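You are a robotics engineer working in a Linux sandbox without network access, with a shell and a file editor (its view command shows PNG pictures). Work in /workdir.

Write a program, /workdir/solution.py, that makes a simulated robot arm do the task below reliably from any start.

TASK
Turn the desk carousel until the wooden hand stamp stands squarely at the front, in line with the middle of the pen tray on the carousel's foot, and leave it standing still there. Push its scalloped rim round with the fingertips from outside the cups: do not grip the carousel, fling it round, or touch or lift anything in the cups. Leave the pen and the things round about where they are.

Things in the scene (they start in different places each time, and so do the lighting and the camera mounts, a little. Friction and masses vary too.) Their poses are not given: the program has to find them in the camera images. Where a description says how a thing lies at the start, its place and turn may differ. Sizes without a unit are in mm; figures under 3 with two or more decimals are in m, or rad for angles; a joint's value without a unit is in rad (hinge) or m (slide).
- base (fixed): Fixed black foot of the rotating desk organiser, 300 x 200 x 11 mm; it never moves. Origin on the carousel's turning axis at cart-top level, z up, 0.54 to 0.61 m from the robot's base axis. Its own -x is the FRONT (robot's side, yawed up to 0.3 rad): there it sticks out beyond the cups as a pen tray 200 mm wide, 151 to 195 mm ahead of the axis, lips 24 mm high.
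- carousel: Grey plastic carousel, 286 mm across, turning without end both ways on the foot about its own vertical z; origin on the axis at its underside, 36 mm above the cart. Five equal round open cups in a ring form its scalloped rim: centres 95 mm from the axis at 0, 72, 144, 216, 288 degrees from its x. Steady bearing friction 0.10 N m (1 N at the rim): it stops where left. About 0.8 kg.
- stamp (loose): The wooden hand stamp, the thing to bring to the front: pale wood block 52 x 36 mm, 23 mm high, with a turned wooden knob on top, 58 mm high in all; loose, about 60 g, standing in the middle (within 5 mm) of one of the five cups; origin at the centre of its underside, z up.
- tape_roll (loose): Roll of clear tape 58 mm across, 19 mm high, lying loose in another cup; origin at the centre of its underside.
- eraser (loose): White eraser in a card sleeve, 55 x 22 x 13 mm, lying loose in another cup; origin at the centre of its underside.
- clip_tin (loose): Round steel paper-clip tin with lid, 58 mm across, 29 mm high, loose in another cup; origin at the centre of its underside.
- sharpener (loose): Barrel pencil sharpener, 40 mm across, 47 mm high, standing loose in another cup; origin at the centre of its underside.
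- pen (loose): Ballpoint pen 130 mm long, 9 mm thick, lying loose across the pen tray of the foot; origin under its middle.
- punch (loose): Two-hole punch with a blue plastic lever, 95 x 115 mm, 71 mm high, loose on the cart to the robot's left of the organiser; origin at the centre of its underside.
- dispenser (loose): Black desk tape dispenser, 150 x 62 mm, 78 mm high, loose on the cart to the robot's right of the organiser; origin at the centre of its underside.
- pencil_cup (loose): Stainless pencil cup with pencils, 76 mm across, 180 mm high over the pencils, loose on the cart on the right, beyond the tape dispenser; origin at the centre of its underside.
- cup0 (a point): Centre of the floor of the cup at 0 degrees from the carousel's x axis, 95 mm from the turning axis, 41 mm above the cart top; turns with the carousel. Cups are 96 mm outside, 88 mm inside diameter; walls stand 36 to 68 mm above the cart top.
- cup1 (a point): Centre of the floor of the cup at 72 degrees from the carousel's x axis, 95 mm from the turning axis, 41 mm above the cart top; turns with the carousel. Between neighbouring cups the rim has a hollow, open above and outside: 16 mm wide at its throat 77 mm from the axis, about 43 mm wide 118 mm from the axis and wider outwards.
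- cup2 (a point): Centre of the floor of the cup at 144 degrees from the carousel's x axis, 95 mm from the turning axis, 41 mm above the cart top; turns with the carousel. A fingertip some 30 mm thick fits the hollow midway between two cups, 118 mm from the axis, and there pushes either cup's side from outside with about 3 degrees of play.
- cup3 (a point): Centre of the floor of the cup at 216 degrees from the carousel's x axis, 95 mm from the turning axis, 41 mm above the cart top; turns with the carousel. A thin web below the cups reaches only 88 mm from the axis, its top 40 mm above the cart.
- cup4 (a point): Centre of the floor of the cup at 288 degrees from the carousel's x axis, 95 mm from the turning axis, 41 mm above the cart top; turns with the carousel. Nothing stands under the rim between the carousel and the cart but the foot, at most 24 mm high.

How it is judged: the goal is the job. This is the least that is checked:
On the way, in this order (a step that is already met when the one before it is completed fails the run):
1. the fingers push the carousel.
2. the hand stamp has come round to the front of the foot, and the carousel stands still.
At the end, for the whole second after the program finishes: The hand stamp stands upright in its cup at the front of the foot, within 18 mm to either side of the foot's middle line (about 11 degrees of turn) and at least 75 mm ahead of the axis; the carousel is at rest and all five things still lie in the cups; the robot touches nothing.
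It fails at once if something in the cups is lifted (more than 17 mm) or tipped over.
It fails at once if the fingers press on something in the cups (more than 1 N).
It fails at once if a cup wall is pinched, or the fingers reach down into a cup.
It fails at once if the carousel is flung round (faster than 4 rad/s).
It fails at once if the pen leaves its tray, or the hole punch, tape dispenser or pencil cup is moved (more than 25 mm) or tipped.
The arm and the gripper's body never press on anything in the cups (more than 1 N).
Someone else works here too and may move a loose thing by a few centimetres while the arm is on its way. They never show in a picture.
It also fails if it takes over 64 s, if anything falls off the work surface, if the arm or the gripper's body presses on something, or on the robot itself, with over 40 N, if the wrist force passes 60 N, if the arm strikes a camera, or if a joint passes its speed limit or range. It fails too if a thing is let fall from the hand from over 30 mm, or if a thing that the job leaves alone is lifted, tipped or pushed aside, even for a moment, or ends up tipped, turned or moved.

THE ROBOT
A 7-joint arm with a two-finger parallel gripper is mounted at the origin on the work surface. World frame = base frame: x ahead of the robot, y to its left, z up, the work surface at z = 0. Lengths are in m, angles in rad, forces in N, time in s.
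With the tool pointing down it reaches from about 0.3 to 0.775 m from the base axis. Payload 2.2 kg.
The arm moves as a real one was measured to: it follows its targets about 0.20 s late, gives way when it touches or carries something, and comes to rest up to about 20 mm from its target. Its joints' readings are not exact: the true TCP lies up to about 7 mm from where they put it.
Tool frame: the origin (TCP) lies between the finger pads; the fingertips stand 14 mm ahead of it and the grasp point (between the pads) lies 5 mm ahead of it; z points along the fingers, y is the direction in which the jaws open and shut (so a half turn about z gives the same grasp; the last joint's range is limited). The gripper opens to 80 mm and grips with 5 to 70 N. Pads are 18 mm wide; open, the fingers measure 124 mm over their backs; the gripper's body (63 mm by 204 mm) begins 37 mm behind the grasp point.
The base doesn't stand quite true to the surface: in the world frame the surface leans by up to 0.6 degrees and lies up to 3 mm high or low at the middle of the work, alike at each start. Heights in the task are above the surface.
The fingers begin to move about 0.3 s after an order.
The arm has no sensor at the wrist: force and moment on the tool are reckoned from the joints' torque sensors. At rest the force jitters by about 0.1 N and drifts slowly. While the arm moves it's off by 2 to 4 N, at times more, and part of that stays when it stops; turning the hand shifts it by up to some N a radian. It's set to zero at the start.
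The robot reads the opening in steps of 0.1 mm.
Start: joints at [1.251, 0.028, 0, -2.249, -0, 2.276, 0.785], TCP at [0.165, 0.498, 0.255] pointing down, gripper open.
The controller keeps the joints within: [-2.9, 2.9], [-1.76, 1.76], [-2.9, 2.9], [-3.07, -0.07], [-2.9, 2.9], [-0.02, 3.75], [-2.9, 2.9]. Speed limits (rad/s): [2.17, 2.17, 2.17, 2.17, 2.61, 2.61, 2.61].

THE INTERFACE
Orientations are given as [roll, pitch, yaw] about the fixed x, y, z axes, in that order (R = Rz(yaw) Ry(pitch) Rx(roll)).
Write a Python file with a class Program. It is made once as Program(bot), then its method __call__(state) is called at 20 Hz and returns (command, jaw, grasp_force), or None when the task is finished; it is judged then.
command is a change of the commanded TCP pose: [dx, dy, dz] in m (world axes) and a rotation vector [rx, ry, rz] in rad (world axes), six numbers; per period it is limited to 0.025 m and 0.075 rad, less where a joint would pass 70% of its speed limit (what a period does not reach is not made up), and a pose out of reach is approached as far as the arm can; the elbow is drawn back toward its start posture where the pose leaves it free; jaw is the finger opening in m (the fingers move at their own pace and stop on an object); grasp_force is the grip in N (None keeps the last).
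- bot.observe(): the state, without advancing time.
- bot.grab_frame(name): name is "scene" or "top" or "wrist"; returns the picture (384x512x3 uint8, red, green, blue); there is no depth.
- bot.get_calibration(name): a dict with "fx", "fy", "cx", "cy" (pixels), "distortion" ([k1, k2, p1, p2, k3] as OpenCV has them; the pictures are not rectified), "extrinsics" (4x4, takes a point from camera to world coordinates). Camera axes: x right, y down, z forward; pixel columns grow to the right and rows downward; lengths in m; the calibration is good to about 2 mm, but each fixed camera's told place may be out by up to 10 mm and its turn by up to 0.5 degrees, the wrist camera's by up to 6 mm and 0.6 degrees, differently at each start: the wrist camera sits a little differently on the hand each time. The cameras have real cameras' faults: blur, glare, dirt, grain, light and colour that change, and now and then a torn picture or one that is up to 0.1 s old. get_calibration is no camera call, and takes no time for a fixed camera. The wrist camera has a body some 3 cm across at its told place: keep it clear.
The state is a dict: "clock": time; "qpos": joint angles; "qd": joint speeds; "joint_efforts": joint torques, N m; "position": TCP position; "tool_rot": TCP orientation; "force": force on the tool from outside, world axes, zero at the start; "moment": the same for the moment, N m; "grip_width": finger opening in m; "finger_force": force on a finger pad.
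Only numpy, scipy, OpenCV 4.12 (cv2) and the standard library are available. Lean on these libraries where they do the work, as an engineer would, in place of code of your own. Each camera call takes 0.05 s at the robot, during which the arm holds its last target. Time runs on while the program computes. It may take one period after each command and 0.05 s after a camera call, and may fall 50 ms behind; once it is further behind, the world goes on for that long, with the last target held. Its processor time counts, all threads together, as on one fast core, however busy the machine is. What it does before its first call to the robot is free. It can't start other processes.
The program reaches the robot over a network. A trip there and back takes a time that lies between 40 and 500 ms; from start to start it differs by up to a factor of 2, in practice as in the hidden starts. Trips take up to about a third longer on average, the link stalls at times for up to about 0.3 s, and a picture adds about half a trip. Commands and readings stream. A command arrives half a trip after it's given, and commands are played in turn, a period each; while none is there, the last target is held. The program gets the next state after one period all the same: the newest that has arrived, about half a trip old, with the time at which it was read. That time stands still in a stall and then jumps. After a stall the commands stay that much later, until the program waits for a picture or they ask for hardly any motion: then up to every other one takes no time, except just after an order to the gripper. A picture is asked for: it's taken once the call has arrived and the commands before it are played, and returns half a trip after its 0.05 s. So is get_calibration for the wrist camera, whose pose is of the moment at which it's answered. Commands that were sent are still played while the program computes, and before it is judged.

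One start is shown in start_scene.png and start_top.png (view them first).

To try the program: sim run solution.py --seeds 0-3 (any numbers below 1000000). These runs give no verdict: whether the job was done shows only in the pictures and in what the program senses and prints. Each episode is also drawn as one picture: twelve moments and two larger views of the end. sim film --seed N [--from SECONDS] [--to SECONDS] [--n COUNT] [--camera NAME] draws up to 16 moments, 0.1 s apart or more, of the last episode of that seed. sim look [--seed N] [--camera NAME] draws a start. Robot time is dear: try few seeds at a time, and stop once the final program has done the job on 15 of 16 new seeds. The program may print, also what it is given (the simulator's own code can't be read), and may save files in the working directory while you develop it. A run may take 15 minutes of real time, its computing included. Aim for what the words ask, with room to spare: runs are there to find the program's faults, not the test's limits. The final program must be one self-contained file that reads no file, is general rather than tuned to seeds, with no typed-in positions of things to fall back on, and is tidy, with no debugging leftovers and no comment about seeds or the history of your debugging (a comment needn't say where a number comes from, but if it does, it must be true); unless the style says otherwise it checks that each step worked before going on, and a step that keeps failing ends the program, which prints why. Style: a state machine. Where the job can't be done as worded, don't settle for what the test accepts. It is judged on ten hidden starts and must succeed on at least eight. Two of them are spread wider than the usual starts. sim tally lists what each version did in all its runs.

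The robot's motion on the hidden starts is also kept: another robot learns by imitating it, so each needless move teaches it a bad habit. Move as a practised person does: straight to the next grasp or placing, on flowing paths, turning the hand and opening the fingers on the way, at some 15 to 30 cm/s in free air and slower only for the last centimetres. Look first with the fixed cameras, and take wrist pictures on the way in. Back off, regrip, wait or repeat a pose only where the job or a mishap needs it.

View /workdir/start_scene.png

View /workdir/start_top.png

```bash
cd /workdir; ls -la; sim --help; sim run --help; sim look --help; sim film --help; nproc; python3 -c "import cv2,scipy,numpy;print(cv2.__version__,scipy.__version__,numpy.__version__)"
```

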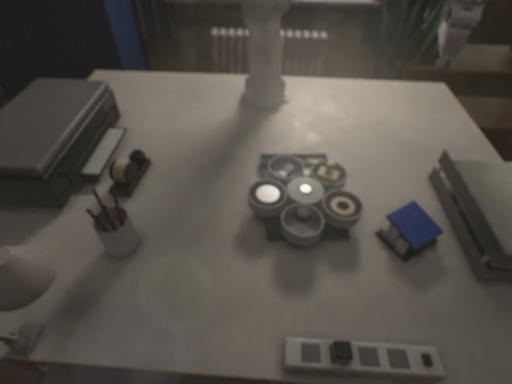

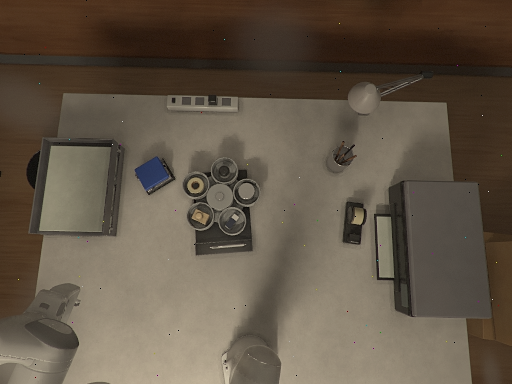

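```text
total 436
drwxr-xr-x  3 agent agent   4096 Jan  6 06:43 .
drwxr-xr-x 23 root  root    4096 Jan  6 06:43 ..
drwxr-xr-x  2 agent agent   4096 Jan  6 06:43 pics
-rw-r--r--  1 agent agent 200668 Jan  1  1970 start_scene.png
-rw-r--r--  1 agent agent 230601 Jan  1  1970 start_top.png
usage: sim [-h] {run,look,film,tally} ...

positional arguments:
  {run,look,film,tally}

options:
  -h, --help            show this help message and exit
usage: sim run [-h] [--seeds SEEDS] [--film] program

positional arguments:
  program

options:
  -h, --help     show this help message and exit
  --seeds SEEDS
  --film
usage: sim look [-h] [--seed SEED] [--camera CAMERA]

options:
  -h, --help       show this help message and exit
  --seed SEED
  --camera CAMERA
usage: sim film [-h] [--seed SEED] [--from START] [--to STOP] [--n N]
                [--camera CAMERA]

options:
  -h, --help       show this help message and exit
  --seed SEED
  --from START
  --to STOP
  --n N
  --camera CAMERA
4
4.12.0 1.16.1 2.3.5
```

```bash
cd /workdir; mkdir -p d; cat > probe.py <<'E'
import numpy as np, cv2, pickle, time, os
class Program:
    def __init__(s,bot):
        s.bot=bot
    def __call__(s,st):
        b=s.bot
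        out={'st':st}
        for n in ['top','scene','wrist']:
            out[n+'_cal']=b.get_calibration(n)
            out[n]=[b.grab_frame(n) for i in range(2 if n!='wrist' else 1)]
            print(n,b.observe()['clock'])
        k=len(os.listdir('/workdir/d'))
        if k==0: print(st,out['top_cal'],out['scene_cal'],out['wrist_cal'])
        pickle.dump(out,open('/workdir/d/p%d.pkl'%k,'wb'))
        return None
E
time sim run probe.py --seeds 0-1; ls d pics; time sim look --seed 5 --camera top; ls pics
```

```text
seed 0: ran (3.33 s)
  peaks (forces smoothed over 0.04 s; joint_speed as a share of its limit): {'wrist_N': 0.03, 'joint_speed': 0.0}
  printed:
    top 0.6333
    scene 1.3583
    wrist 1.9
seed 1: ran (3.2 s)
  peaks (forces smoothed over 0.04 s; joint_speed as a share of its limit): {'wrist_N': 0.03, 'joint_speed': 0.0}
  printed:
    top 0.575
    scene 1.2417
    wrist 1.8083
    {'clock': 0.0, 'qpos': array([ 1.25090368e+00,  2.92363384e-02,  1.03972784e-04, -2.25448832e+00,
            5.73579715e-06,  2.27604727e+00,  7.85391057e-01]), 'qd': array([-0.00141514,  0.00054159,  0.00174167,  0.00134133,  0.00123324,
            0.00138442,  0.00051143]), 'joint_efforts': array([ -0.12152454, -29.72289949,  -0.03500422,  21.98053445,
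             0.50591072,   2.59109159,   0.03375462]), 'position': array([0.1642734 , 0.49606465, 0.25143502]), 'tool_rot': array([-3.14158523,  0.00767738,  1.25100986]), 'force': array([0., 0., 0.]), 'moment': array([ 0.0030682 , -0.00701991,  0.00207691]), 'finger_force': 0.0, 'grip_width': 0.080512} {'fx': 328.04266666666666, 'fy': 328.04266666666666, 'cx': 255.5, 'cy': 191.5, 'distortion': array([0., 0., 0., 0., 0.]), 'extrinsics': array([[-1.96871982e-02, -9.81606788e-01,  1.89896099e-01,
             3.20610009e-01],
           [-9.99805722e-01,  1.95122528e-02, -2.79107188e-03,
             7.18797179e-03],
           [-9.65565591e-04, -1.89914155e-01, -9.81800225e-01,
             1.20041945e+00],
           [ 0.00000000e+00,  0.00000000e+00,  0.00000000e+00,
             1.00000000e+00]])} {'fx': 314.92800000000005, 'fy': 314.112, 'cx': 248.756, 'cy': 193.3, 'distortion': array([-0.05142,  0.05377, -0.00019,  0.00067, -0.01749]), 'extrinsics': array([[ 0.02471948,  0.71611597, -0.69754345,  1.09069773],
           [ 0.99969065, -0.01578833,  0.01921824, -0.00702694],
           [ 0.00274945, -0.69780272, -0.71628472,  0.61130757],
           [ 0.        ,  0.        ,  0.        ,  1.        ]])} {'fx': 390.50666666666666, 'fy': 390.50666666666666, 'cx': 255.77733333333333, 'cy': 194.8493333333333, 'distortion': array([0., 0., 0., 0., 0.]), 'extrinsics': array([[ 9.49221722e-01, -2.92724118e-01, -1.15285352e-01,
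             1.67627008e-01],
           [-3.14606407e-01, -8.84314428e-01, -3.44979422e-01,
             5.77979702e-01],
           [-9.64703191e-04,  3.63731471e-01, -9.31503347e-01,
             3.28925027e-01],
           [ 0.00000000e+00,  0.00000000e+00,  0.00000000e+00,
             1.00000000e+00]])}
2 run
d:
p0.pkl
p1.pkl

pics:
picture: /workdir/pics/look_1.png
look_1.png

real	0m17.386s
user	0m0.074s
sys	0m0.018s

real	0m8.174s
user	0m0.035s
sys	0m0.024s
```

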